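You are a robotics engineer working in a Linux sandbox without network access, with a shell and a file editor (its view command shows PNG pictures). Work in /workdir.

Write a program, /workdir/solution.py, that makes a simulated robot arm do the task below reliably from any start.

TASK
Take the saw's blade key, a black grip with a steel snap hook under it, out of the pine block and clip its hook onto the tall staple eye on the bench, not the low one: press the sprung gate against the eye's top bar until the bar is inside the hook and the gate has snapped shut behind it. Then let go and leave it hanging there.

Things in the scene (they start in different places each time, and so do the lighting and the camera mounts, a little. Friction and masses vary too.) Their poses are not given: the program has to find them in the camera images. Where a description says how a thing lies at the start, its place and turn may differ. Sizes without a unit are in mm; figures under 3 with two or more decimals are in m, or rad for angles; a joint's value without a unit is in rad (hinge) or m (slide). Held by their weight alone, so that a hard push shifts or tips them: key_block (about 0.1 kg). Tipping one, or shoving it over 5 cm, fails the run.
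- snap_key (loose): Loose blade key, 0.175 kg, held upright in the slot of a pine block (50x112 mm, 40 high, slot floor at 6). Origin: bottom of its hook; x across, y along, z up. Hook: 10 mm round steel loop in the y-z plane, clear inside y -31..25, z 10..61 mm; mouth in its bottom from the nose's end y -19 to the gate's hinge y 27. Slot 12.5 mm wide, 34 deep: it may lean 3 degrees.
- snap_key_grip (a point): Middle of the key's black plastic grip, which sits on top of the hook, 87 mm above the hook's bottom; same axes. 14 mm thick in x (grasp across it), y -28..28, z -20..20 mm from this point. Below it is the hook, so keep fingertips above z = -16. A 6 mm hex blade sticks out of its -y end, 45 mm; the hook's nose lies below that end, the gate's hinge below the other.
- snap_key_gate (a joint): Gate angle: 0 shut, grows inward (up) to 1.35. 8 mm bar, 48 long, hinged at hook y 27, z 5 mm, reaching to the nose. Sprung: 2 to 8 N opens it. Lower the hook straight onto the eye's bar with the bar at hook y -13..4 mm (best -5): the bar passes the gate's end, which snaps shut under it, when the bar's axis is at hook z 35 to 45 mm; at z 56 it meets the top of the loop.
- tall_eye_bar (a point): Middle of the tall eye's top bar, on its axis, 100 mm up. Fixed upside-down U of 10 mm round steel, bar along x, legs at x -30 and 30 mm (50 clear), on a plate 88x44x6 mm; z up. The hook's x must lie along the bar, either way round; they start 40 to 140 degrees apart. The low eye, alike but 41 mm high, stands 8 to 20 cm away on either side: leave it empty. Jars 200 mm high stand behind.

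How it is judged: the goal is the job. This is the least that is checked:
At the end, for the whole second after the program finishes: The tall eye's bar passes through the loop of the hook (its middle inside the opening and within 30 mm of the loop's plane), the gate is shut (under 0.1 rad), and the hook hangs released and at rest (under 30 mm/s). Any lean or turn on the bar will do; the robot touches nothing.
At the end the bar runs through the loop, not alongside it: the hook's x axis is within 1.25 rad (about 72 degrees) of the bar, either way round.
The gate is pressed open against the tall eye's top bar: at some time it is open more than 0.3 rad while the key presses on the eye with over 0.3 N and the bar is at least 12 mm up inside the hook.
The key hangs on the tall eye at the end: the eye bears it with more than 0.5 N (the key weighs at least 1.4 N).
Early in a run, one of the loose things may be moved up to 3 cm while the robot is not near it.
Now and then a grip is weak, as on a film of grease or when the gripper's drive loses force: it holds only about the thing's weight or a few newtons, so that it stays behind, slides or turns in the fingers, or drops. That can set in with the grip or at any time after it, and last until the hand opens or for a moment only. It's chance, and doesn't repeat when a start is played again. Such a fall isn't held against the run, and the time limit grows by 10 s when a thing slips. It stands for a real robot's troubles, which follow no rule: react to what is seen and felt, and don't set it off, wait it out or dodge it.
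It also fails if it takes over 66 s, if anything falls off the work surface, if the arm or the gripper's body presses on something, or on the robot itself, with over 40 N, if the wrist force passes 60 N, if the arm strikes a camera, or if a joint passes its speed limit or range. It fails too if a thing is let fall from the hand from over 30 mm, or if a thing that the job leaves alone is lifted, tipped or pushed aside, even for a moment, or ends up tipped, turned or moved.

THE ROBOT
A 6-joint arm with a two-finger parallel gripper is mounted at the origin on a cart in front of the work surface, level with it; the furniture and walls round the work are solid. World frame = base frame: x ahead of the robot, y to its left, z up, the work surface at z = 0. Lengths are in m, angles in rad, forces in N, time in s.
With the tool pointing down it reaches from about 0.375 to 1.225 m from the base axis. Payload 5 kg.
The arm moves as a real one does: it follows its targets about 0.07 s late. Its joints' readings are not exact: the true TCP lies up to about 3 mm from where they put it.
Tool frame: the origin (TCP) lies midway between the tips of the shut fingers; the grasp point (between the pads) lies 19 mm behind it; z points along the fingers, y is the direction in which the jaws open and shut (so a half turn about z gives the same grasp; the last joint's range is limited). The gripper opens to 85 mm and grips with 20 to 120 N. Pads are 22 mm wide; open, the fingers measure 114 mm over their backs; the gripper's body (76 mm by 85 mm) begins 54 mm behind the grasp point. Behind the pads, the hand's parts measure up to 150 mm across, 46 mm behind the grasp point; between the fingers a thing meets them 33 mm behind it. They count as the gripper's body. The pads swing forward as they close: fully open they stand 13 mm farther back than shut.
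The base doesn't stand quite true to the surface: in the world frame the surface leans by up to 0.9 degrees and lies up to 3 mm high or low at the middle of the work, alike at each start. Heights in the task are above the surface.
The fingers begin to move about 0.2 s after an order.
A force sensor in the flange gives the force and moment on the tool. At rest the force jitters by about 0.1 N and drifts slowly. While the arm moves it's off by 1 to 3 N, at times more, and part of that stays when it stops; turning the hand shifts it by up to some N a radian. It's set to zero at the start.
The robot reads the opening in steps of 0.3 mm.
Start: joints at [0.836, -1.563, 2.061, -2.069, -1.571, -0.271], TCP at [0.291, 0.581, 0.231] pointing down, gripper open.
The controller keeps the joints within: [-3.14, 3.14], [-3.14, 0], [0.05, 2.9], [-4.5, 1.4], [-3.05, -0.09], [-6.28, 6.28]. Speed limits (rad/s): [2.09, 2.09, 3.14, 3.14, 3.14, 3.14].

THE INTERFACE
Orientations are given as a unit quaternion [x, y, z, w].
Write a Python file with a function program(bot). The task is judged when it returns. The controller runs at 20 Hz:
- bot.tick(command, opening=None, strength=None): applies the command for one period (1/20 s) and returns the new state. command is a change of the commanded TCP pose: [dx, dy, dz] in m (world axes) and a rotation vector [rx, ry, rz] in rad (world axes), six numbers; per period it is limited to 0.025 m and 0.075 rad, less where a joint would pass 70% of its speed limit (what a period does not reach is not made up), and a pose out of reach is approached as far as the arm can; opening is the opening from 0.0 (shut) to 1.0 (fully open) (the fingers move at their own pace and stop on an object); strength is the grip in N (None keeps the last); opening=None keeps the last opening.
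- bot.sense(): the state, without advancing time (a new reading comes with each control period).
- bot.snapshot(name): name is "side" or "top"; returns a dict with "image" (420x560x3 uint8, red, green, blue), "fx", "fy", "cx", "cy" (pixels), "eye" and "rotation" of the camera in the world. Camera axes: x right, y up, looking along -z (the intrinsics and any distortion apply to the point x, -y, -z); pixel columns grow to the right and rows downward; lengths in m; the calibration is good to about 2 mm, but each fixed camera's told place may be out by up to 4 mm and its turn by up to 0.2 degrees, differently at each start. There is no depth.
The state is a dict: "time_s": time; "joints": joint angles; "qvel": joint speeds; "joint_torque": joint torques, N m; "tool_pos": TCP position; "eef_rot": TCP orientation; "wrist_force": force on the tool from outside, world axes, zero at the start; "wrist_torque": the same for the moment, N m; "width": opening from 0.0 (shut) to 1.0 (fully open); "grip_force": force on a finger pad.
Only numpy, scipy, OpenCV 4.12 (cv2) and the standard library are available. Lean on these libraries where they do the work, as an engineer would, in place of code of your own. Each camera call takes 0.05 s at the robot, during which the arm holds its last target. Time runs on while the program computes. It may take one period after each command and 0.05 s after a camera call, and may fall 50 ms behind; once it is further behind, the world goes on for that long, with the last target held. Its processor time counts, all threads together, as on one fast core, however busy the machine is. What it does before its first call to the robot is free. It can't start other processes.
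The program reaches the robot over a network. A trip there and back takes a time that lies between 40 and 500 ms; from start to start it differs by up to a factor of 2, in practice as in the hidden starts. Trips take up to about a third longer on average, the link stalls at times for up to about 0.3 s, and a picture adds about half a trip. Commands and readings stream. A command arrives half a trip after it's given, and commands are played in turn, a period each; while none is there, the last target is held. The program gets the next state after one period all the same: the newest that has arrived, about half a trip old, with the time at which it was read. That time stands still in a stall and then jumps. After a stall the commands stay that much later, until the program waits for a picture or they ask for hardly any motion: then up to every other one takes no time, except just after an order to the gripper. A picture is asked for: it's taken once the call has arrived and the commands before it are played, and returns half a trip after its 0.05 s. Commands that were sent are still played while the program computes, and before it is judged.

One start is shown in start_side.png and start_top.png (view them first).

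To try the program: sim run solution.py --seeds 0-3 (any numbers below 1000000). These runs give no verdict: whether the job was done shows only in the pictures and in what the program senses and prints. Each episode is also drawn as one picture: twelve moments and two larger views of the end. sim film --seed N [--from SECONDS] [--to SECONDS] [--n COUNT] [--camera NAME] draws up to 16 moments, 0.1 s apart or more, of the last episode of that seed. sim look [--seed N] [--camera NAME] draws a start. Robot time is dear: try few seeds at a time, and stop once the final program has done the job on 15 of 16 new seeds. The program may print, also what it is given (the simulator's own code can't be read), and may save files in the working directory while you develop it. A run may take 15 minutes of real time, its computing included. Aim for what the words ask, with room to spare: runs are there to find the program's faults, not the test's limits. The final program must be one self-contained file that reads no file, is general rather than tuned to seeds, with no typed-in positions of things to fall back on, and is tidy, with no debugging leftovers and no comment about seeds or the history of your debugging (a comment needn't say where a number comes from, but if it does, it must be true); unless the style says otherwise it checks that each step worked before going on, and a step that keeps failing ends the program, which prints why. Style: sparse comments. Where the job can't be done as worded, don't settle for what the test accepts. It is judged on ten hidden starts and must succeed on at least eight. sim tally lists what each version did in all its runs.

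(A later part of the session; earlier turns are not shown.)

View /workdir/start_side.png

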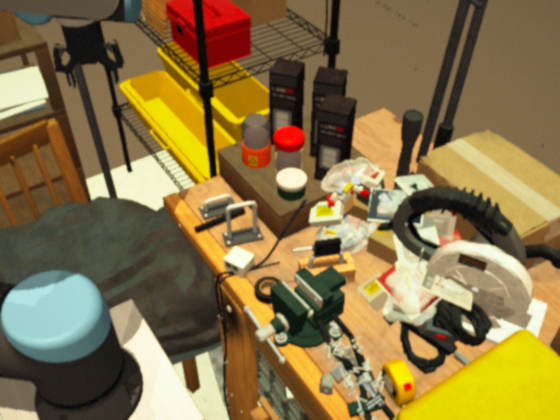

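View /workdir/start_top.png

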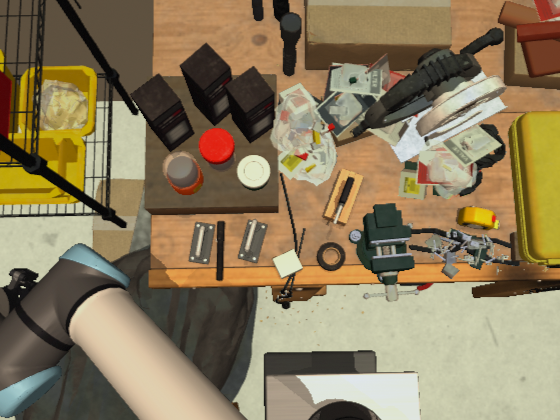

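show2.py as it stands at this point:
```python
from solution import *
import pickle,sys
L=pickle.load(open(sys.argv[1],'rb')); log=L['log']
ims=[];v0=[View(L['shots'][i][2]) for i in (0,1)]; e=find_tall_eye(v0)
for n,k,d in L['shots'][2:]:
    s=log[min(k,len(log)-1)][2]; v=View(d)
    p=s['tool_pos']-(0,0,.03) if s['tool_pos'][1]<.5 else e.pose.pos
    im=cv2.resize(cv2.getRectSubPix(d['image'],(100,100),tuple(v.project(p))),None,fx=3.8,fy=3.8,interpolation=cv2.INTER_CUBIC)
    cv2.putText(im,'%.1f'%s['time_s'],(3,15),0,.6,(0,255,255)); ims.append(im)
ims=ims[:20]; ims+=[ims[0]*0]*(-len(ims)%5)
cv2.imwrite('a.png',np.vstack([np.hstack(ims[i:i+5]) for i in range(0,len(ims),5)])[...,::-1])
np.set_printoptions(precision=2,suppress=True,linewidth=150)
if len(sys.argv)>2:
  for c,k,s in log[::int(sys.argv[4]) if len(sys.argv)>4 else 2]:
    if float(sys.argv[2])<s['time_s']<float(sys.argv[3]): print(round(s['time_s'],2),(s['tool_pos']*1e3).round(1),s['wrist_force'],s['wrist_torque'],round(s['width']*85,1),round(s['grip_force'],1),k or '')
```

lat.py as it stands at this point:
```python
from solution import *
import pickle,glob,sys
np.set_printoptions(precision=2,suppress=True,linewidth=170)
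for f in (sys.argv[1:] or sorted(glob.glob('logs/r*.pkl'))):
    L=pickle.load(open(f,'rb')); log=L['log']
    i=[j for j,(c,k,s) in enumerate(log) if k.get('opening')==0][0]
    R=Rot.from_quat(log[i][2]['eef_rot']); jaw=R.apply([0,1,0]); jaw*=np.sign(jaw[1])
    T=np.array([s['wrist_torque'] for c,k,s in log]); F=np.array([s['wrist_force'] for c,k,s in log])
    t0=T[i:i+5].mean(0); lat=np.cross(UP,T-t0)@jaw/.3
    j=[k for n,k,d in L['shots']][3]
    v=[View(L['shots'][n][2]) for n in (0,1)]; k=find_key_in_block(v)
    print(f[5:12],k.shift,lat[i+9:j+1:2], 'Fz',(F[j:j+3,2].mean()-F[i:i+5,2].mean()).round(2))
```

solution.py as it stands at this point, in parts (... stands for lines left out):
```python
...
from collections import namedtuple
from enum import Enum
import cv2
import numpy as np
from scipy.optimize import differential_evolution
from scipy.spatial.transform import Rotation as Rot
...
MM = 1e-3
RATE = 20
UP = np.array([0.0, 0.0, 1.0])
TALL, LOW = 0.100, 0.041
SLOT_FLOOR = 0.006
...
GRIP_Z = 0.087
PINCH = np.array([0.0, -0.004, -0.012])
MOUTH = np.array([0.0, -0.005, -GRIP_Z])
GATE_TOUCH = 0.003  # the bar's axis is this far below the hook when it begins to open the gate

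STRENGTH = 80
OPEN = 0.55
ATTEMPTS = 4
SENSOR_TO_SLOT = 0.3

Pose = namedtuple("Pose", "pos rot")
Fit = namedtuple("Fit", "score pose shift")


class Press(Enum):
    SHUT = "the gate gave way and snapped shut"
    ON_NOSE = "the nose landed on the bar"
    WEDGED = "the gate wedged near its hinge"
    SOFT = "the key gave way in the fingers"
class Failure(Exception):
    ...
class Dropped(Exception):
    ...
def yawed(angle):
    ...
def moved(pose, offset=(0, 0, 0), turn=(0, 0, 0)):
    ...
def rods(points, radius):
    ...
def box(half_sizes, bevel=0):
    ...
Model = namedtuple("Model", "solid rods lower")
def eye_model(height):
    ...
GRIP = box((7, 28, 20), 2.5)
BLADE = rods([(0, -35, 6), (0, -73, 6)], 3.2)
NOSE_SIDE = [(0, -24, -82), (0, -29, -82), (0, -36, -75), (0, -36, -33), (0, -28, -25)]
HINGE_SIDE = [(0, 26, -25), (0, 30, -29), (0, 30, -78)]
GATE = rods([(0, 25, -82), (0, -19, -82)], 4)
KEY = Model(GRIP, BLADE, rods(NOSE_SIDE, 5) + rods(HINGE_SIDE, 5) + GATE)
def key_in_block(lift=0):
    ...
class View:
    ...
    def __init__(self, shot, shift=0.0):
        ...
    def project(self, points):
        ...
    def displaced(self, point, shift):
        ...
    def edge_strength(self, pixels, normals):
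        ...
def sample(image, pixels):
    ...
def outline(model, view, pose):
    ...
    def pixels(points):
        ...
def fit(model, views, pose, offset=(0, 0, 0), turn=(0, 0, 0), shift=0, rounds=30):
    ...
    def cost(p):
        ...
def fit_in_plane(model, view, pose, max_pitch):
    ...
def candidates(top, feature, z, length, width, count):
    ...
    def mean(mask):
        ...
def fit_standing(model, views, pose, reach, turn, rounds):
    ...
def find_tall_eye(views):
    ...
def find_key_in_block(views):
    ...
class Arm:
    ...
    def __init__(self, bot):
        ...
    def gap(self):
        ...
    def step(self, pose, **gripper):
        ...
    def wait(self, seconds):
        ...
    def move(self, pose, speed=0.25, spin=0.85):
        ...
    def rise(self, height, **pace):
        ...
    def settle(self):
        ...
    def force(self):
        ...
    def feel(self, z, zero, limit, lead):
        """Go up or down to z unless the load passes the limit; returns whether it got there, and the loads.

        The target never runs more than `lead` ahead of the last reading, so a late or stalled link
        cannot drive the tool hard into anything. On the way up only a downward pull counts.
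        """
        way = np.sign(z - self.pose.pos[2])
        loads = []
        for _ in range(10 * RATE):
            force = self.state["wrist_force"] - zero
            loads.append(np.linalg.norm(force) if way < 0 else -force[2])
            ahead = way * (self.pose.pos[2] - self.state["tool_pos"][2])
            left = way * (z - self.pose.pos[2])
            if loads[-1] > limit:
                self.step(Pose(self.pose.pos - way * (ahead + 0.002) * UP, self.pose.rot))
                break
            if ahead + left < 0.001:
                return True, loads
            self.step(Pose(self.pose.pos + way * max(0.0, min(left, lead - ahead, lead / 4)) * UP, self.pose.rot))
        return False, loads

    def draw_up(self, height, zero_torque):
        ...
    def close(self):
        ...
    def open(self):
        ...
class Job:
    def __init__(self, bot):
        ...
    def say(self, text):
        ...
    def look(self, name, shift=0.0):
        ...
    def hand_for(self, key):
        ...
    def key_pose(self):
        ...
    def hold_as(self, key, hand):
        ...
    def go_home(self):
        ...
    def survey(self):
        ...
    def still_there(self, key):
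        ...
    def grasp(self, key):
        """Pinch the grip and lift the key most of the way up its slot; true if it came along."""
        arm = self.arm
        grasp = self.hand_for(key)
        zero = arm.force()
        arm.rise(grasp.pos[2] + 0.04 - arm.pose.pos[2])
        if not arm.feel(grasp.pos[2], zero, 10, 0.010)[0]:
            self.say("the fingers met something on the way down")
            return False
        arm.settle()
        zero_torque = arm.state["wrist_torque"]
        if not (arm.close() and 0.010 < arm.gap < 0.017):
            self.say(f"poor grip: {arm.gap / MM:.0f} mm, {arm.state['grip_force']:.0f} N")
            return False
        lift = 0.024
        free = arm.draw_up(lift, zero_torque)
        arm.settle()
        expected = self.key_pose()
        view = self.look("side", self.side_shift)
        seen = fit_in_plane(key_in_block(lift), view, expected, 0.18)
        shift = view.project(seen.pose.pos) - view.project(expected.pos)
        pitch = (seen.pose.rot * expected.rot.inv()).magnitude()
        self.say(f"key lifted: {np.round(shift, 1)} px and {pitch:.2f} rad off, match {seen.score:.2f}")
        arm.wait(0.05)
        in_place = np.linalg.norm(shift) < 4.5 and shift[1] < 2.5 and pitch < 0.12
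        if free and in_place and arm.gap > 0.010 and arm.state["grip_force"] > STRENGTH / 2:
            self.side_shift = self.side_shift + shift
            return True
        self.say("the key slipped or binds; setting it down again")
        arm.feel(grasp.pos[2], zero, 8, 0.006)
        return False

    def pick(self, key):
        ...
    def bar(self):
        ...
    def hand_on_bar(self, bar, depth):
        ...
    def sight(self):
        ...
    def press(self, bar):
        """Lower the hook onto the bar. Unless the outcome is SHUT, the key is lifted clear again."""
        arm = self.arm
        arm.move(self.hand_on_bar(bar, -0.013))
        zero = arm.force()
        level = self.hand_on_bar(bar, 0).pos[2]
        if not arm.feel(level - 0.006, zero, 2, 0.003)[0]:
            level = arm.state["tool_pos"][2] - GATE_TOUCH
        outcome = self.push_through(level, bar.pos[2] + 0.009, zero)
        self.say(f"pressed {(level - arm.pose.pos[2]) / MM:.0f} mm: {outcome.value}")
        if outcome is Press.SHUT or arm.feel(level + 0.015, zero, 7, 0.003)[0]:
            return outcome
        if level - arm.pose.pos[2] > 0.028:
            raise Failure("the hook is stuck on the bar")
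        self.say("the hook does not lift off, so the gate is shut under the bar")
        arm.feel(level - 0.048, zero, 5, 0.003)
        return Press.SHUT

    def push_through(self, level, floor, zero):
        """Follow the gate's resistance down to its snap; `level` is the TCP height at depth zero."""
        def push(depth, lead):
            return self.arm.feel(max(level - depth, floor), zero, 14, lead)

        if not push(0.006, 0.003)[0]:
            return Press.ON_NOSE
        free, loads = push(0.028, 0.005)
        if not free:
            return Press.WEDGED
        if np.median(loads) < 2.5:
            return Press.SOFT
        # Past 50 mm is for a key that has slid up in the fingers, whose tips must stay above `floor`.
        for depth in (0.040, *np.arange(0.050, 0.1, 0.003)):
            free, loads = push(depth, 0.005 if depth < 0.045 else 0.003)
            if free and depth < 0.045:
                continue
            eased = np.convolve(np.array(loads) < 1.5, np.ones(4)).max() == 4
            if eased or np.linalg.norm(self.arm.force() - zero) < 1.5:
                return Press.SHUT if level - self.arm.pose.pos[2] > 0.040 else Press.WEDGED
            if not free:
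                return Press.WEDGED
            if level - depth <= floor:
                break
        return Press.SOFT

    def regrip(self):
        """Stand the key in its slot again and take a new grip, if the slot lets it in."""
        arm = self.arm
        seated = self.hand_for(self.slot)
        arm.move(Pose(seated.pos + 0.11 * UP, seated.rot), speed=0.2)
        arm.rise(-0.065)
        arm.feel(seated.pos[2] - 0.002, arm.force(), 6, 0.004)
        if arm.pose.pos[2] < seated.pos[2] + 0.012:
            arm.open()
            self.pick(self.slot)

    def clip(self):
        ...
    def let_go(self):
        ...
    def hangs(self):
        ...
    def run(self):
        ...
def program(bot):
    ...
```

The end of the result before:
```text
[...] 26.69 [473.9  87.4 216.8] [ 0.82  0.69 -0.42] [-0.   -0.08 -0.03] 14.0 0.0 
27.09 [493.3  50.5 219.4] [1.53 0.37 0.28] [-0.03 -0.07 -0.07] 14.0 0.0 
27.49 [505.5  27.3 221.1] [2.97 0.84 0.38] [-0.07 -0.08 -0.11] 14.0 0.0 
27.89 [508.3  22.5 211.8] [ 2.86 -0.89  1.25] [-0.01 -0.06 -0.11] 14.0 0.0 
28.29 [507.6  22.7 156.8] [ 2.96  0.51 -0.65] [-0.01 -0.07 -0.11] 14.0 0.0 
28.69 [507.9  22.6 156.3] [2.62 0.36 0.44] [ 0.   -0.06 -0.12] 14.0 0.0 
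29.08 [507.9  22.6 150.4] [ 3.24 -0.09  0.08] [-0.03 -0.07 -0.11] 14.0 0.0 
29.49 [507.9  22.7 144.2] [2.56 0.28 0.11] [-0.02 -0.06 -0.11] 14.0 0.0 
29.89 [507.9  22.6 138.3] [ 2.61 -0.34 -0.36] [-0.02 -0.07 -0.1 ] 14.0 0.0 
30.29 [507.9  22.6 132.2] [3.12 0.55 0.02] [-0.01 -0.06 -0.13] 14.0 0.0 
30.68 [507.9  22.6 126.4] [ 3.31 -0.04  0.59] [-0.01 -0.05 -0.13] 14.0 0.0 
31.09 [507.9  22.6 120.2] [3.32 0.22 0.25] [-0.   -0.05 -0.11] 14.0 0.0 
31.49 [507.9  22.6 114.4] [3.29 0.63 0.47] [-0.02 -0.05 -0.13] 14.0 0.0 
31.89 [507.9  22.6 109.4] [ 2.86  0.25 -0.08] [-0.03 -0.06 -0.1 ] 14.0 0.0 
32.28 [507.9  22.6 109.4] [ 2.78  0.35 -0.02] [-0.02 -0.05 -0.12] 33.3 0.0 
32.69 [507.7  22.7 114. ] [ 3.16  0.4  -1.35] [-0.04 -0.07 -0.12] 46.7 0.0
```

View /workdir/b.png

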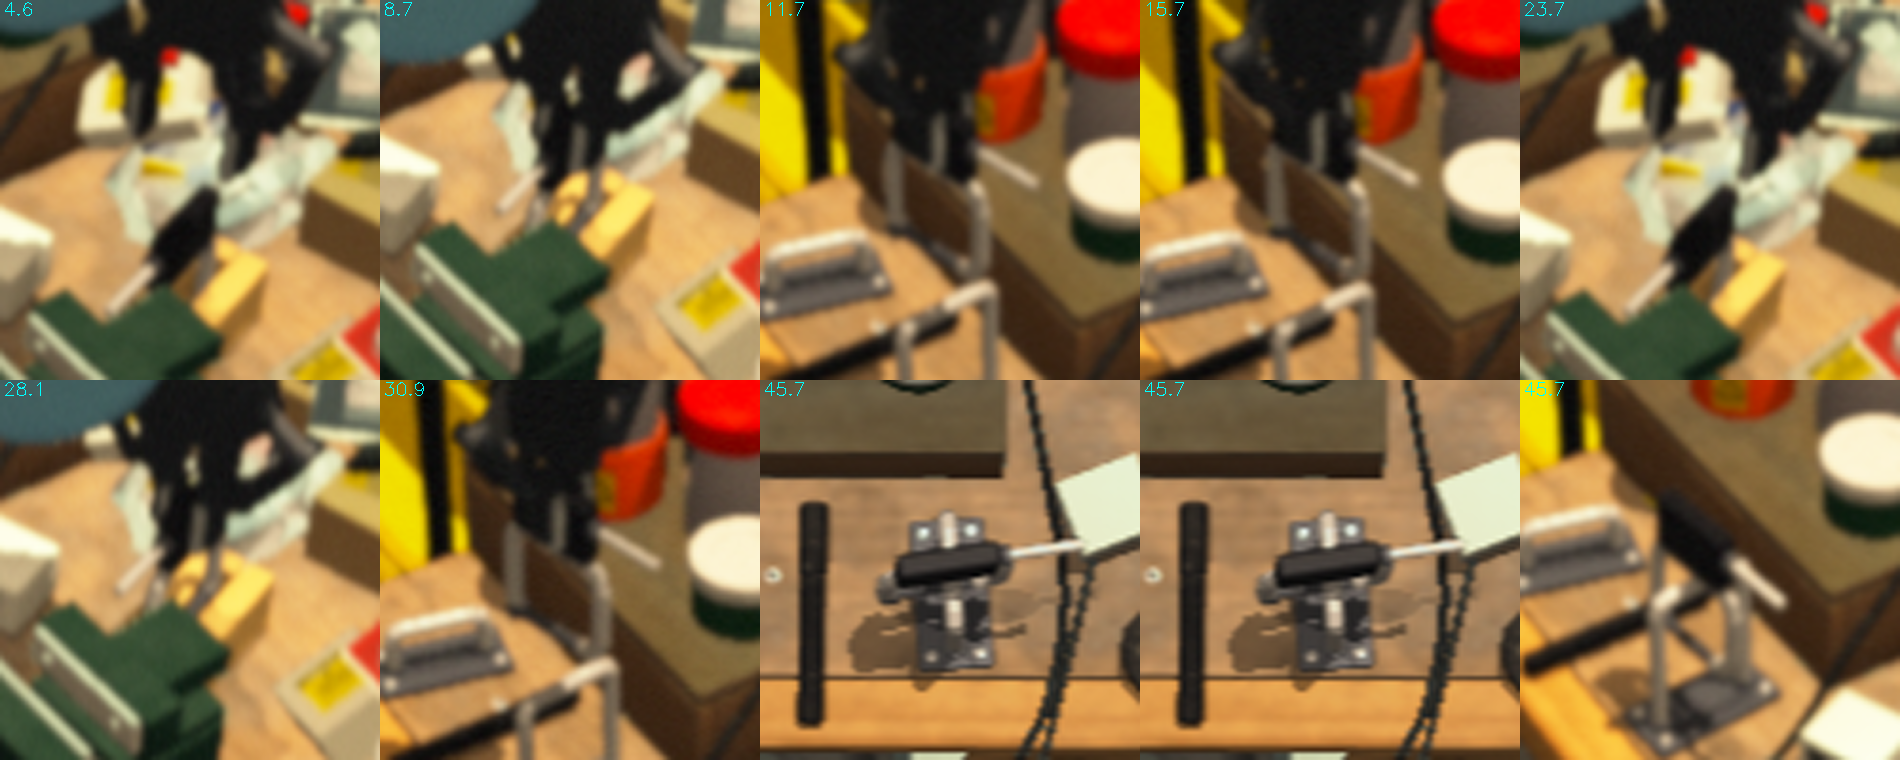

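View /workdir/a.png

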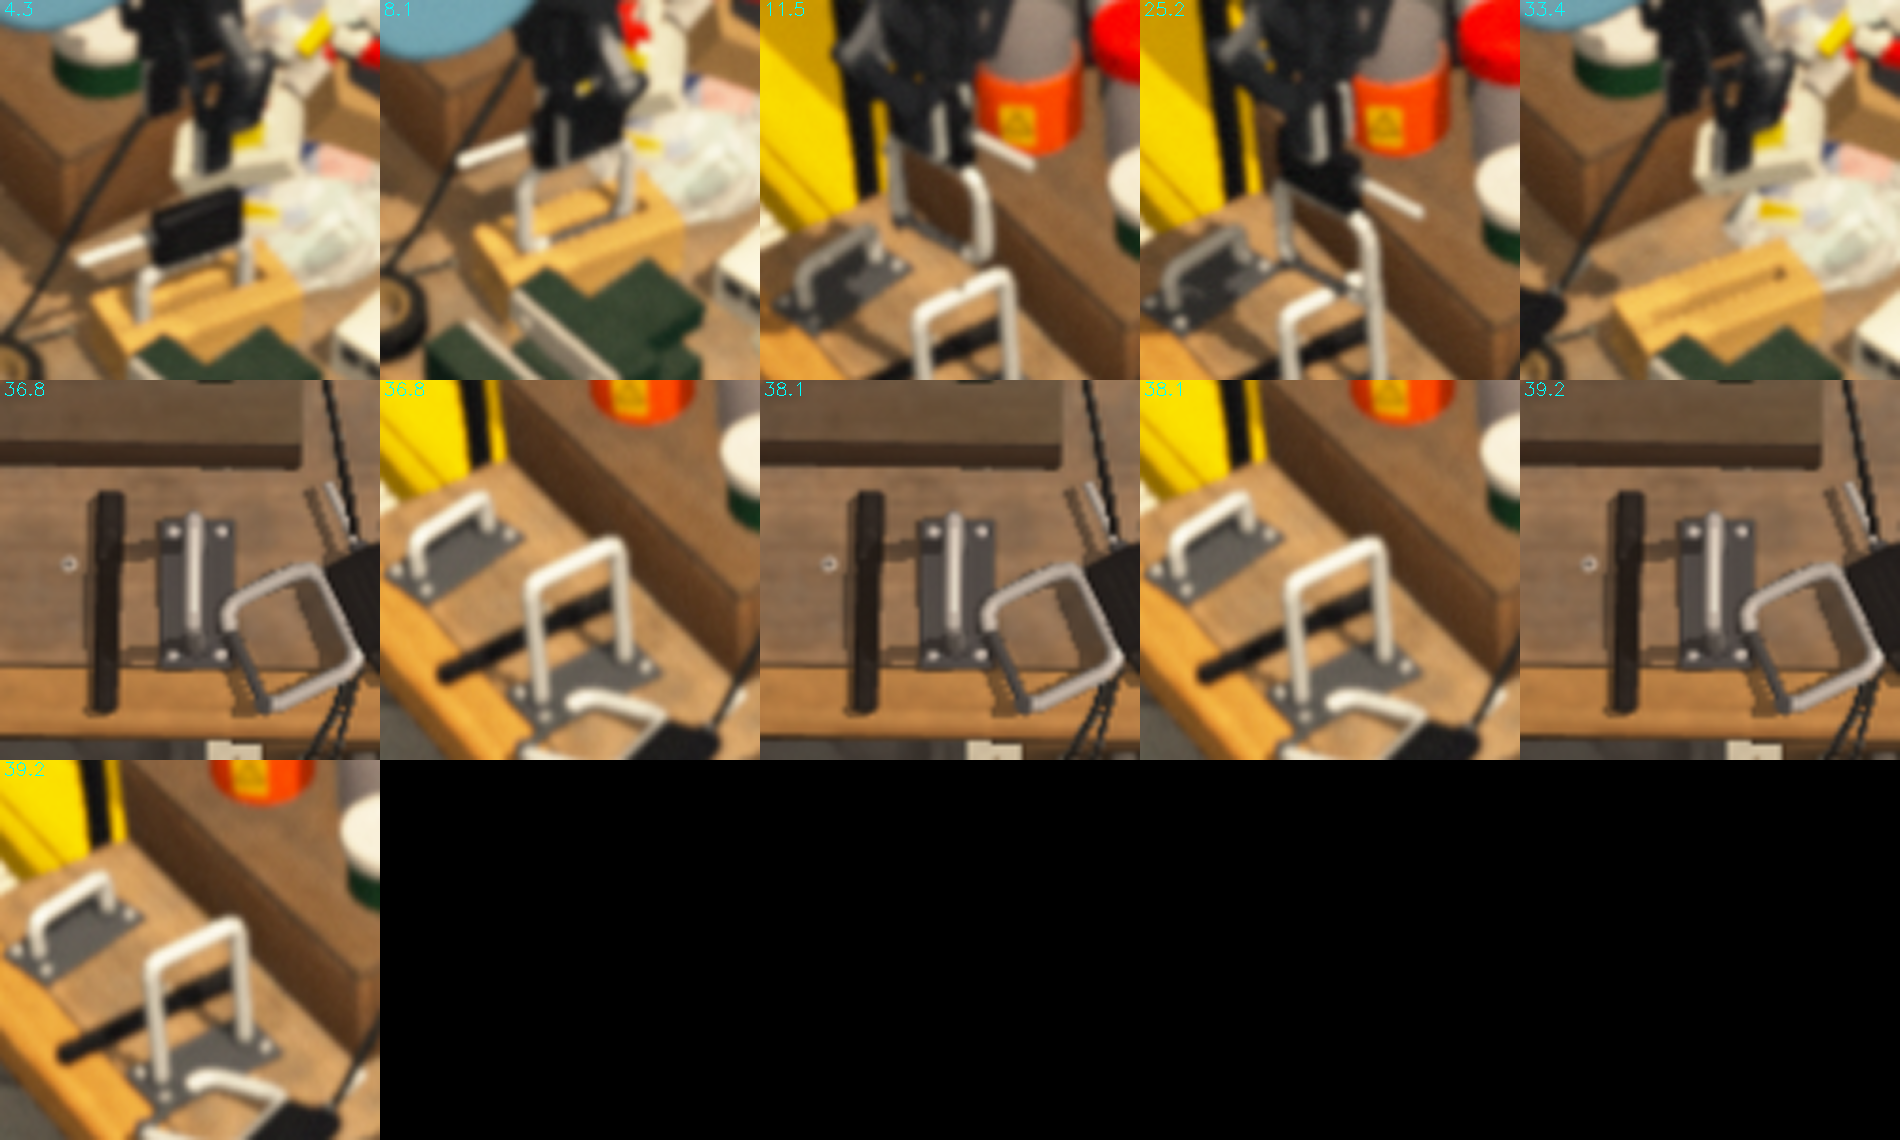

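```bash
cd /workdir; python3 - <<'E'
s=open('solution.py').read()
def rep(a,b):
    global s
    assert s.count(a)==1,a
    s=s.replace(a,b)
rep('''self.pose.rot))
                break
            if ahead''','''self.pose.rot))
                self.wait(0.3)
                self.settle()
                break
            if ahead''')
rep('''        if not arm.feel(level - 0.006, zero, 2, 0.003)[0]:
            level = arm.state["tool_pos"][2] - GATE_TOUCH''','''        if not arm.feel(level - 0.006, zero, 2, 0.003)[0]:
            level = arm.pose.pos[2] - BACK_OFF - GATE_TOUCH''')
rep("(ahead + 0.002)","(ahead + BACK_OFF)")
rep("SENSOR_TO_SLOT = 0.3\n","BACK_OFF = 0.002\nSENSOR_TO_SLOT = 0.3\n")
rep('''        if np.median(loads) < 2.5:
            return Press.SOFT
''','''        resistance = np.median(loads)
        if resistance < 1.3:
            return Press.SOFT
        slack = min(1.5, resistance / 2)
''')
rep("np.array(loads) < 1.5","np.array(loads) < slack")
rep("zero) < 1.5:\n                return Press.SHUT","zero) < slack:\n                return Press.SHUT")
rep("arm.feel(seated.pos[2] - 0.002, arm.force(), 6, 0.004)","arm.feel(seated.pos[2] + 0.002, arm.force(), 6, 0.003)")
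rep("arm.feel(grasp.pos[2], zero, 8, 0.006)","arm.feel(grasp.pos[2] + 0.001, zero, 6, 0.003)")
rep("zero, 10, 0.010)","zero, 8, 0.004)")
rep("grasp.pos[2] + 0.04 -","grasp.pos[2] + 0.038 -")
rep('''        arm.feel(level - 0.048, zero, 5, 0.003)
''','''        arm.feel(level - 0.050, zero, 8, 0.003)
''')
open('solution.py','w').write(s)
E
(cat solution.py f_c.py; echo WEAK=1.35; cat rec_tail.py) > dev_c.py; cat solution.py f_e.py rec_tail.py > dev_e.py; sim run dev_c.py --seeds 30 & sim run dev_e.py --seeds 32; wait; sim tally | tail -3; sed -n '/^class Job/,$p' solution.py
```

```text
seed 30: ran (53.18 s, 1.23 s of it while the program computed)
  peaks (forces smoothed over 0.04 s; joint_speed as a share of its limit): {'wrist_N': 5.42, 'joint_speed': 0.48}
  printed:
      3.9 s: key seen 0.2 px from its place, match 0.57
      9.2 s: key lifted: [-0.5 -0.1] px and 0.02 rad off, match 0.51
     12.6 s: key over the eye: [-3.4  0.3] px and 0.01 rad off, match 0.52
    69.8 | 47.8 | 28.8 | 9.7 | 3.7 | 2.1 | 1.6 | 1.4 | 1.1 | 
     27.4 s: pressed 66 mm: the key gave way in the fingers
     35.4 s: key over the eye: [ 1.3 10.8] px and 0.10 rad off, match 0.50
     44.9 s: key seen 9.4 px from its place, match 0.34
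     51.7 s: stopped: the key is neither on the eye nor in its block
    logs/r803600bbb.pkl
seed 30 drawn, picture: /workdir/pics/film_44_30.png
1 run
seed 32: ran (63.58 s, 1.03 s of it while the program computed)
  peaks (forces smoothed over 0.04 s; joint_speed as a share of its limit): {'wrist_N': 28.93, 'joint_speed': 0.47}
  printed:
      4.5 s: key seen 0.5 px from its place, match 0.55
     11.4 s: key lifted: [-2.4 -1.5] px and 0.00 rad off, match 0.42
     14.8 s: key over the eye: [-0.8  1.2] px and 0.01 rad off, match 0.49
     17.4 s: pressed -5 mm: the key gave way in the fingers
     19.6 s: key over the eye: [0.1 0. ] px and 0.01 rad off, match 0.49
     30.0 s: key seen 0.7 px from its place, match 0.55
     36.2 s: key lifted: [ 0.4 -0.8] px and 0.00 rad off, match 0.42
     39.6 s: key over the eye: [-0.3  0.1] px and 0.00 rad off, match 0.49
     48.0 s: pressed 50 mm: the gate wedged near its hinge
     52.9 s: the hook does not lift off, so the gate is shut under the bar
     60.8 s: bar at hook y -6, z 55 mm, match 0.54
     60.8 s: the key hangs on the tall eye
    logs/r966513.pkl
seed 32 drawn, picture: /workdir/pics/film_45_32.png
1 run
version 16, dev_c.py: 1 runs, on seeds 30; peak wrist force 5 N, highest fall 13 mm, largest shift of a thing to be left alone 1 mm
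version 17, dev_e.py: 1 runs, on seeds 32; peak wrist force 29 N, highest fall 3 mm, largest shift of a thing to be left alone 7 mm
The program as it stands hasn't run.
class Job:
    def __init__(self, bot):
        self.bot = bot
        self.arm = Arm(bot)
        self.home = self.arm.pose
        self.side = None
        self.side_shift = np.zeros(2)
        self.eye = None
        self.slot = None
        self.held = None

    def say(self, text):
        print(f"{self.arm.state['time_s']:5.1f} s: {text}")

    def look(self, name, shift=0.0):
        return View(self.bot.snapshot(name), shift)

    def hand_for(self, key):
        """TCP pose that puts the held key at the given pose."""
        rot = key.rot * self.held.rot.inv()
        return Pose(key.pos - rot.apply(self.held.pos), rot)

    def key_pose(self):
        return moved(self.arm.pose, self.held.pos, self.held.rot.as_rotvec())

    def hold_as(self, key, hand):
        self.held = Pose(hand.rot.inv().apply(key.pos - hand.pos), hand.rot.inv() * key.rot)

    def go_home(self):
        self.arm.rise(max(0.0, 0.22 - self.arm.pose.pos[2]))
        self.arm.move(self.home, speed=0.3)
        self.arm.settle()

    def survey(self):
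        """With the arm out of the way: the key's pose, between what the two cameras say."""
        for _ in range(3):
            views = [self.look("top"), self.look("side")]
            self.eye = self.eye or find_tall_eye(views)
            key = find_key_in_block(views)
            if self.eye and key and (self.slot is None or np.linalg.norm(key.pose.pos - self.slot.pos) < 0.05):
                self.side = views[1]
                self.side_shift = 0.6 * key.shift
                return Pose(self.side.displaced(key.pose.pos, 0.4 * key.shift), key.pose.rot)
            self.arm.wait(0.5)
        raise Failure("the key is neither on the eye nor in its block" if self.eye else "the tall eye was not found")

    def still_there(self, key):
        self.arm.settle()
        view = self.look("side", self.side_shift)
        seen = fit_in_plane(key_in_block(), view, key, 0)
        error = np.linalg.norm(view.project(seen.pose.pos) - view.project(key.pos))
        self.say(f"key seen {error:.1f} px from its place, match {seen.score:.2f}")
        return error < 1.5 and seen.score > 0.35

    def grasp(self, key):
        """Pinch the grip and lift the key most of the way up its slot; true if it came along."""
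        arm = self.arm
        grasp = self.hand_for(key)
        zero = arm.force()
        arm.rise(grasp.pos[2] + 0.038 - arm.pose.pos[2])
        if not arm.feel(grasp.pos[2], zero, 8, 0.004)[0]:
            self.say("the fingers met something on the way down")
            return False
        arm.settle()
        zero_torque = arm.state["wrist_torque"]
        if not (arm.close() and 0.010 < arm.gap < 0.017):
            self.say(f"poor grip: {arm.gap / MM:.0f} mm, {arm.state['grip_force']:.0f} N")
            return False
        lift = 0.024
        free = arm.draw_up(lift, zero_torque)
        arm.settle()
        expected = self.key_pose()
        view = self.look("side", self.side_shift)
        seen = fit_in_plane(key_in_block(lift), view, expected, 0.18)
        shift = view.project(seen.pose.pos) - view.project(expected.pos)
        pitch = (seen.pose.rot * expected.rot.inv()).magnitude()
        self.say(f"key lifted: {np.round(shift, 1)} px and {pitch:.2f} rad off, match {seen.score:.2f}")
        arm.wait(0.05)
        in_place = np.linalg.norm(shift) < 4.5 and shift[1] < 2.5 and pitch < 0.12
        if free and in_place and arm.gap > 0.010 and arm.state["grip_force"] > STRENGTH / 2:
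            self.side_shift = self.side_shift + shift
            return True
        self.say("the key slipped or binds; setting it down again")
        arm.feel(grasp.pos[2] + 0.001, zero, 6, 0.003)
        return False

    def pick(self, key):
        arm = self.arm
        for _ in range(ATTEMPTS):
            turns = [key.rot * Rot.from_euler("xz", (np.pi, turn)) for turn in (np.pi / 2, -np.pi / 2)]
            rot = min(turns, key=lambda r: (r * self.home.rot.inv()).magnitude())
            grasp = Pose(key.pos + key.rot.apply(PINCH), rot)
            self.hold_as(key, grasp)
            arm.step(arm.pose, opening=OPEN)
            if arm.pose.pos[2] > 0.2:
                arm.move(Pose(np.append(grasp.pos[:2], arm.pose.pos[2]), rot), speed=0.3)
            arm.move(Pose(grasp.pos + 0.075 * UP, rot))
            if not self.still_there(key):
                self.go_home()
                key = self.survey()
            elif self.grasp(key):
                self.slot = Pose(np.append(self.key_pose().pos[:2], key.pos[2]), key.rot)
                arm.carrying = True
                return
            else:
                arm.open()
        raise Failure("no firm grip on the key")

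    def bar(self):
        """The bar's pose in the robot's frame, turned so that the key's blade will point at the side camera."""
        pos = self.side.displaced(self.eye.pose.pos, self.eye.shift - self.side_shift)
        rot = self.eye.pose.rot
        return Pose(pos, rot if rot.apply((0, 1, 0)) @ (pos - self.side.eye) > 0 else rot * yawed(np.pi))

    def hand_on_bar(self, bar, depth):
        """TCP pose that has the bar `depth` up from the bottom of the hook."""
        return self.hand_for(moved(bar, -MOUTH - depth * UP))

    def sight(self):
        """Show the key to the side camera just over the eye, and correct the aim or the pose in the hand."""
        arm, bar = self.arm, self.bar()
        ray = bar.pos - self.side.eye
        oblique = yawed(np.arctan2(ray[1], ray[0]) - np.pi / 4)
        over = self.hand_on_bar(Pose(bar.pos, oblique), -0.035)
        if arm.pose.pos[2] < over.pos[2] - 0.03:
            arm.rise(over.pos[2] - 0.03 - arm.pose.pos[2])
        arm.move(over)
        arm.settle()
        expected = self.key_pose()
        view = self.look("side", self.side_shift)
        seen = fit_in_plane(KEY, view, expected, 0.6)
        shift = view.project(seen.pose.pos) - view.project(expected.pos)
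        pitch = (seen.pose.rot * expected.rot.inv()).magnitude()
        self.say(f"key over the eye: {np.round(shift, 1)} px and {pitch:.2f} rad off, match {seen.score:.2f}")
        if seen.score < 0.33:
            raise Failure("the key cannot be seen in the hand")
        # A clear rise or fall in the picture is the key sliding in the fingers; the rest is calibration.
        per_mm = view.project(expected.pos + MM * UP) - view.project(expected.pos)
        slide = shift[1] / per_mm[1] * shift[1] ** 2 / (shift[1] ** 2 + 4)
        self.side_shift = self.side_shift + shift - slide * per_mm
        self.hold_as(Pose(expected.pos + slide * MM * UP, seen.pose.rot), arm.pose)

    def press(self, bar):
        """Lower the hook onto the bar. Unless the outcome is SHUT, the key is lifted clear again."""
        arm = self.arm
        arm.move(self.hand_on_bar(bar, -0.013))
        zero = arm.force()
        level = self.hand_on_bar(bar, 0).pos[2]
        if not arm.feel(level - 0.006, zero, 2, 0.003)[0]:
            level = arm.pose.pos[2] - BACK_OFF - GATE_TOUCH
        outcome = self.push_through(level, bar.pos[2] + 0.009, zero)
        self.say(f"pressed {(level - arm.pose.pos[2]) / MM:.0f} mm: {outcome.value}")
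        if outcome is Press.SHUT or arm.feel(level + 0.015, zero, 7, 0.003)[0]:
            return outcome
        if level - arm.pose.pos[2] > 0.028:
            raise Failure("the hook is stuck on the bar")
        self.say("the hook does not lift off, so the gate is shut under the bar")
        arm.feel(level - 0.050, zero, 8, 0.003)
        return Press.SHUT

    def push_through(self, level, floor, zero):
        """Follow the gate's resistance down to its snap; `level` is the TCP height at depth zero."""
        def push(depth, lead):
            return self.arm.feel(max(level - depth, floor), zero, 14, lead)

        if not push(0.006, 0.003)[0]:
            return Press.ON_NOSE
        free, loads = push(0.028, 0.005)
        if not free:
            return Press.WEDGED
        resistance = np.median(loads)
        if resistance < 1.3:
            return Press.SOFT
        slack = min(1.5, resistance / 2)
        # Past 50 mm is for a key that has slid up in the fingers, whose tips must stay above `floor`.
        for depth in (0.040, *np.arange(0.050, 0.1, 0.003)):
            free, loads = push(depth, 0.005 if depth < 0.045 else 0.003)
            if free and depth < 0.045:
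                continue
            eased = np.convolve(np.array(loads) < slack, np.ones(4)).max() == 4
            if eased or np.linalg.norm(self.arm.force() - zero) < slack:
                return Press.SHUT if level - self.arm.pose.pos[2] > 0.040 else Press.WEDGED
            if not free:
                return Press.WEDGED
            if level - depth <= floor:
                break
        return Press.SOFT

    def regrip(self):
        """Stand the key in its slot again and take a new grip, if the slot lets it in."""
        arm = self.arm
        seated = self.hand_for(self.slot)
        arm.move(Pose(seated.pos + 0.11 * UP, seated.rot), speed=0.2)
        arm.rise(-0.065)
        arm.feel(seated.pos[2] + 0.002, arm.force(), 6, 0.003)
        if arm.pose.pos[2] < seated.pos[2] + 0.012:
            arm.open()
            self.pick(self.slot)

    def clip(self):
        bias = 0.0
        for _ in range(ATTEMPTS):
            self.sight()
            outcome = self.press(moved(self.bar(), (0, bias, 0)))
            if outcome is Press.SHUT:
                return
            if outcome is Press.SOFT:
                self.sight()
                self.regrip()
            else:
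                bias += -0.007 if outcome is Press.ON_NOSE else 0.007
        raise Failure("the hook does not go onto the bar")

    def let_go(self):
        self.arm.open()
        self.arm.wait(0.4)
        self.arm.rise(0.06, speed=0.07)
        self.go_home()

    def hangs(self):
        """Wait for the key to stop swinging, and see whether it hangs by the top of its loop."""
        bar = Pose(self.eye.pose.pos, self.bar().rot)
        top = self.look("top")
        centre = tuple(top.project(bar.pos))
        for _ in range(25):
            before, top = top, self.look("top")
            change = cv2.getRectSubPix(top.rgb - before.rgb, (80, 80), centre)
            if np.abs(cv2.blur(change, (3, 3))).max() < 15:
                break
        else:
            raise Failure("the key keeps swinging")
        views = [top, self.look("side", self.eye.shift)]
        # The key balances upright, or swings round until the bar lies in a top corner of the loop.
        rests = [moved(moved(bar, turn=(pitch, 0, 0)), (0, -y, GRIP_Z - 0.056))
                 for pitch, y in ((0, MOUTH[1]), (1.15, 0.02), (-1.1, -0.025))]
        fits = [fit(KEY, views, rest, (0.018, 0.02, 0.01), (0.4, 0.2, 0.3), rounds=70) for rest in rests]
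        seen = fit(KEY, views, max(fits, key=lambda f: f.score).pose, (0.003,) * 3, (0.08,) * 3)
        _, y, z = seen.pose.rot.inv().apply(bar.pos - seen.pose.pos) + GRIP_Z * UP
        self.say(f"bar at hook y {y / MM:.0f}, z {z / MM:.0f} mm, match {seen.score:.2f}")
        return seen.score > 0.42 and -0.031 < y < 0.025 and 0.040 < z < 0.070

    def run(self):
        for _ in range(ATTEMPTS):
            self.pick(self.survey())
            try:
                self.clip()
            except Dropped:
                self.say("the key fell out of the fingers")
            self.let_go()
            if self.hangs():
                return
        raise Failure("the key does not stay on the eye")


def program(bot):
    job = Job(bot)
    try:
        job.run()
        job.say("the key hangs on the tall eye")
    except Failure as failure:
        job.say(f"stopped: {failure}")
```

```bash
cd /workdir; python3 show2.py logs/r803600bbb.pkl 17 35 6 | cut -c1-90; sim film --seed 30 --from 17 --to 34 --n 12 --camera side; python3 lat.py logs/r966513.pkl
```

View /workdir/pics/part_2_30.png

```text
17.23 [425.4 180.3 187.9] [-1.2  -0.27 -1.36] [0.04 0.   0.02] 14.0 1.1 
17.52 [425.5 180.3 188.1] [-1.57 -0.49  0.89] [0.03 0.15 0.03] 14.0 1.4 
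17.82 [425.5 180.3 188.1] [-1.46 -0.46  0.89] [0.03 0.14 0.01] 14.0 1.4 
18.12 [425.5 180.3 185.1] [-1.51 -0.57  0.87] [0.07 0.11 0.04] 14.0 1.4 
18.43 [425.6 180.3 183.1] [-1.51 -0.97  1.32] [-0.01  0.19  0.03] 14.0 2.0 
18.71 [425.6 180.3 180.3] [-1.69 -0.9   2.34] [-0.14  0.19  0.03] 14.0 2.1 
19.03 [425.6 180.3 177.4] [-1.83 -1.59  2.49] [-0.19  0.21  0.05] 14.0 2.6 
19.33 [425.7 180.3 180. ] [-2.02 -1.1   1.56] [0.16 0.34 0.05] 14.0 3.0 
19.62 [425.6 180.3 178.7] [-1.41 -1.31  1.76] [-0.08  0.21  0.05] 14.0 2.3 
19.93 [425.6 180.3 175.4] [-2.21 -2.03  2.74] [-0.21  0.24  0.04] 14.0 2.8 
20.23 [425.7 180.3 172.2] [-1.53 -0.9   3.39] [-0.03  0.15  0.04] 14.0 1.6 
20.53 [425.6 180.3 169.1] [-1.12 -0.82  2.42] [-0.03  0.07  0.03] 14.0 1.4 
20.82 [425.7 180.3 166. ] [-1.08 -1.27  3.17] [-0.08  0.2   0.04] 14.0 1.9 
21.13 [425.7 180.3 160.7] [-1.77 -1.46  3.55] [-0.1   0.25  0.04] 14.0 2.0 
21.43 [425.7 180.3 155.4] [-1.07 -1.66  2.53] [-0.03  0.03  0.04] 14.0 1.8 
21.72 [425.7 180.3 150.3] [-0.66 -0.98  2.73] [-0.06  0.07  0.02] 14.0 1.8 
22.03 [425.7 180.3 147.1] [-1.42 -1.18  2.66] [-0.06  0.07  0.03] 14.0 1.8 
22.32 [425.7 180.3 142.3] [-1.4  -0.99  2.98] [-0.05 -0.    0.02] 14.0 1.7 
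22.62 [425.7 180.3 137.2] [-1.42 -1.34  2.71] [-0.06  0.05  0.05] 14.0 1.6 
22.93 [425.7 180.3 135. ] [-1.46 -1.37  3.35] [-0.08  0.04  0.04] 14.0 1.6 
23.23 [425.7 180.3 131.9] [-1.42 -1.1   2.36] [-0.04  0.    0.04] 14.0 1.1 
23.52 [425.7 180.3 128.6] [-1.46 -1.57  2.2 ] [-0.09  0.02  0.03] 14.0 0.9 
23.83 [425.7 180.3 125.4] [-1.42 -1.54  3.04] [-0.12  0.04  0.05] 14.0 0.8 
24.13 [425.7 180.3 125.1] [-1.68 -1.49  3.02] [-0.11  0.08  0.04] 14.0 0.8 
24.43 [425.7 180.3 122.2] [-1.49 -1.35  4.02] [-0.1   0.12  0.05] 14.0 0.8 
24.73 [425.7 180.3 122.1] [-1.68 -1.64  4.  ] [-0.12  0.14  0.05] 14.0 0.8 
25.02 [425.8 180.3 119.4] [-0.44 -1.22  4.03] [-0.01 -0.05  0.04] 14.0 0.8 
25.33 [425.8 180.3 119.2] [-0.47 -1.1   4.07] [-0.   -0.01  0.03] 14.0 0.8 
25.61 [425.8 180.3 116.5] [-0.68 -0.33  3.99] [ 0.17 -0.07  0.03] 14.0 0.8 
25.93 [425.8 180.4 116.2] [-1.    0.12  4.02] [ 0.22 -0.03  0.02] 14.0 0.8 
26.23 [425.8 180.4 113.4] [-1.21 -0.46  4.31] [ 0.25 -0.05  0.04] 14.0 0.8 
26.52 [425.8 180.4 113.2] [-1.11 -0.34  4.12] [ 0.26 -0.02  0.04] 14.0 0.8 
26.83 [425.8 180.4 110.4] [-1.17 -0.42  4.08] [0.25 0.   0.05] 14.0 0.8 
27.13 [425.7 180.4 110.1] [-1.43 -0.24  3.72] [0.27 0.03 0.04] 14.0 0.8 
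27.43 [425.8 180.4 109.2] [-1.28  0.08  3.7 ] [ 0.28 -0.06  0.03] 14.0 0.8 
27.73 [425.8 180.4 110.4] [-1.41 -0.49  2.67] [ 0.27 -0.07  0.03] 14.0 0.8 
28.03 [425.7 180.4 114. ] [-0.98 -0.31  2.33] [ 0.28 -0.09  0.05] 14.0 0.9 
28.33 [425.7 180.4 117.5] [-0.94  0.26  1.65] [ 0.28 -0.16  0.02] 14.0 1.1 
28.62 [425.7 180.4 121. ] [-0.62  0.12  0.54] [ 0.31 -0.16  0.05] 14.0 1.2 
28.93 [425.6 180.4 124.5] [-0.71 -0.07  0.55] [ 0.3  -0.18  0.04] 14.0 1.2 
29.23 [425.6 180.4 127.9] [-1.26  0.16  0.4 ] [ 0.29 -0.19  0.03] 14.0 1.2 
29.53 [425.6 180.4 131.3] [-0.82 -0.14 -0.82] [ 0.21 -0.15  0.01] 14.0 1.1 
29.83 [425.4 180.3 134.5] [-1.51 -0.84 -1.38] [ 0.   -0.05  0.04] 14.0 1.3 
30.12 [425.5 180.3 137.8] [-1.65 -0.92 -0.53] [ 0.   -0.03  0.05] 14.0 1.1 
30.42 [425.5 180.3 141.1] [-0.98 -0.64 -0.05] [-0.   -0.05  0.01] 14.0 1.1 
30.73 [425.4 180.3 144.2] [-1.07 -0.94 -2.27] [ 0.06 -0.06  0.04] 14.0 1.1 
31.03 [425.4 180.3 147.6] [-0.69 -0.2  -2.05] [ 0.06 -0.07  0.02] 14.0 1.1 
31.33 [425.4 180.4 150.8] [-0.61 -0.02 -2.09] [ 0.05 -0.05  0.03] 14.0 1.1 
31.63 [425.4 180.3 154. ] [-0.53 -0.5  -1.88] [ 0.05 -0.04  0.03] 14.0 1.1 
31.93 [425.4 180.3 157.1] [-1.17 -0.4  -2.84] [ 0.05 -0.06  0.02] 14.0 1.1 
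32.23 [425.4 180.3 160.3] [-1.21 -0.74 -2.37] [ 0.06 -0.06  0.03] 14.0 1.1 
32.53 [425.4 180.3 163.6] [-1.59 -0.92 -2.23] [ 0.06 -0.07  0.04] 14.0 1.1 
32.83 [425.4 180.3 166.8] [-0.85 -0.55 -2.11] [ 0.06 -0.05  0.02] 14.0 1.1 
33.13 [425.4 180.3 169.9] [-0.93 -0.73 -2.69] [ 0.05 -0.05  0.02] 14.0 1.1 
33.43 [425.4 180.3 173.1] [-0.71 -0.41 -2.39] [ 0.05 -0.07  0.02] 14.0 1.1 
33.73 [425.4 180.3 176.2] [-0.9  -0.67 -2.41] [ 0.05 -0.06  0.02] 14.0 1.1 
34.02 [425.4 180.3 179.4] [-1.02 -0.64 -1.75] [ 0.06 -0.07  0.03] 14.0 1.0 
34.33 [425.4 180.3 182.8] [-1.36 -0.22 -2.43] [ 0.05 -0.08  0.02] 14.0 0.9 
34.63 [425.4 180.3 186. ] [-1.02 -1.01 -1.2 ] [ 0.07 -0.05  0.03] 14.0 0.8 
34.92 [425.4 180.3 189.2] [-1.93 -1.13 -1.17] [ 0.06 -0.06  0.04] 14.0 0.7 
picture: /workdir/pics/part_2_30.png
r966513 [1.38 0.5 ] [-0.02 -1.27 -1.27 -0.36 -0.37 -0.38 -0.16  0.08  0.04 -0.01  0.02  0.04 -0.03 -0.01  0.02] Fz -2.38
```

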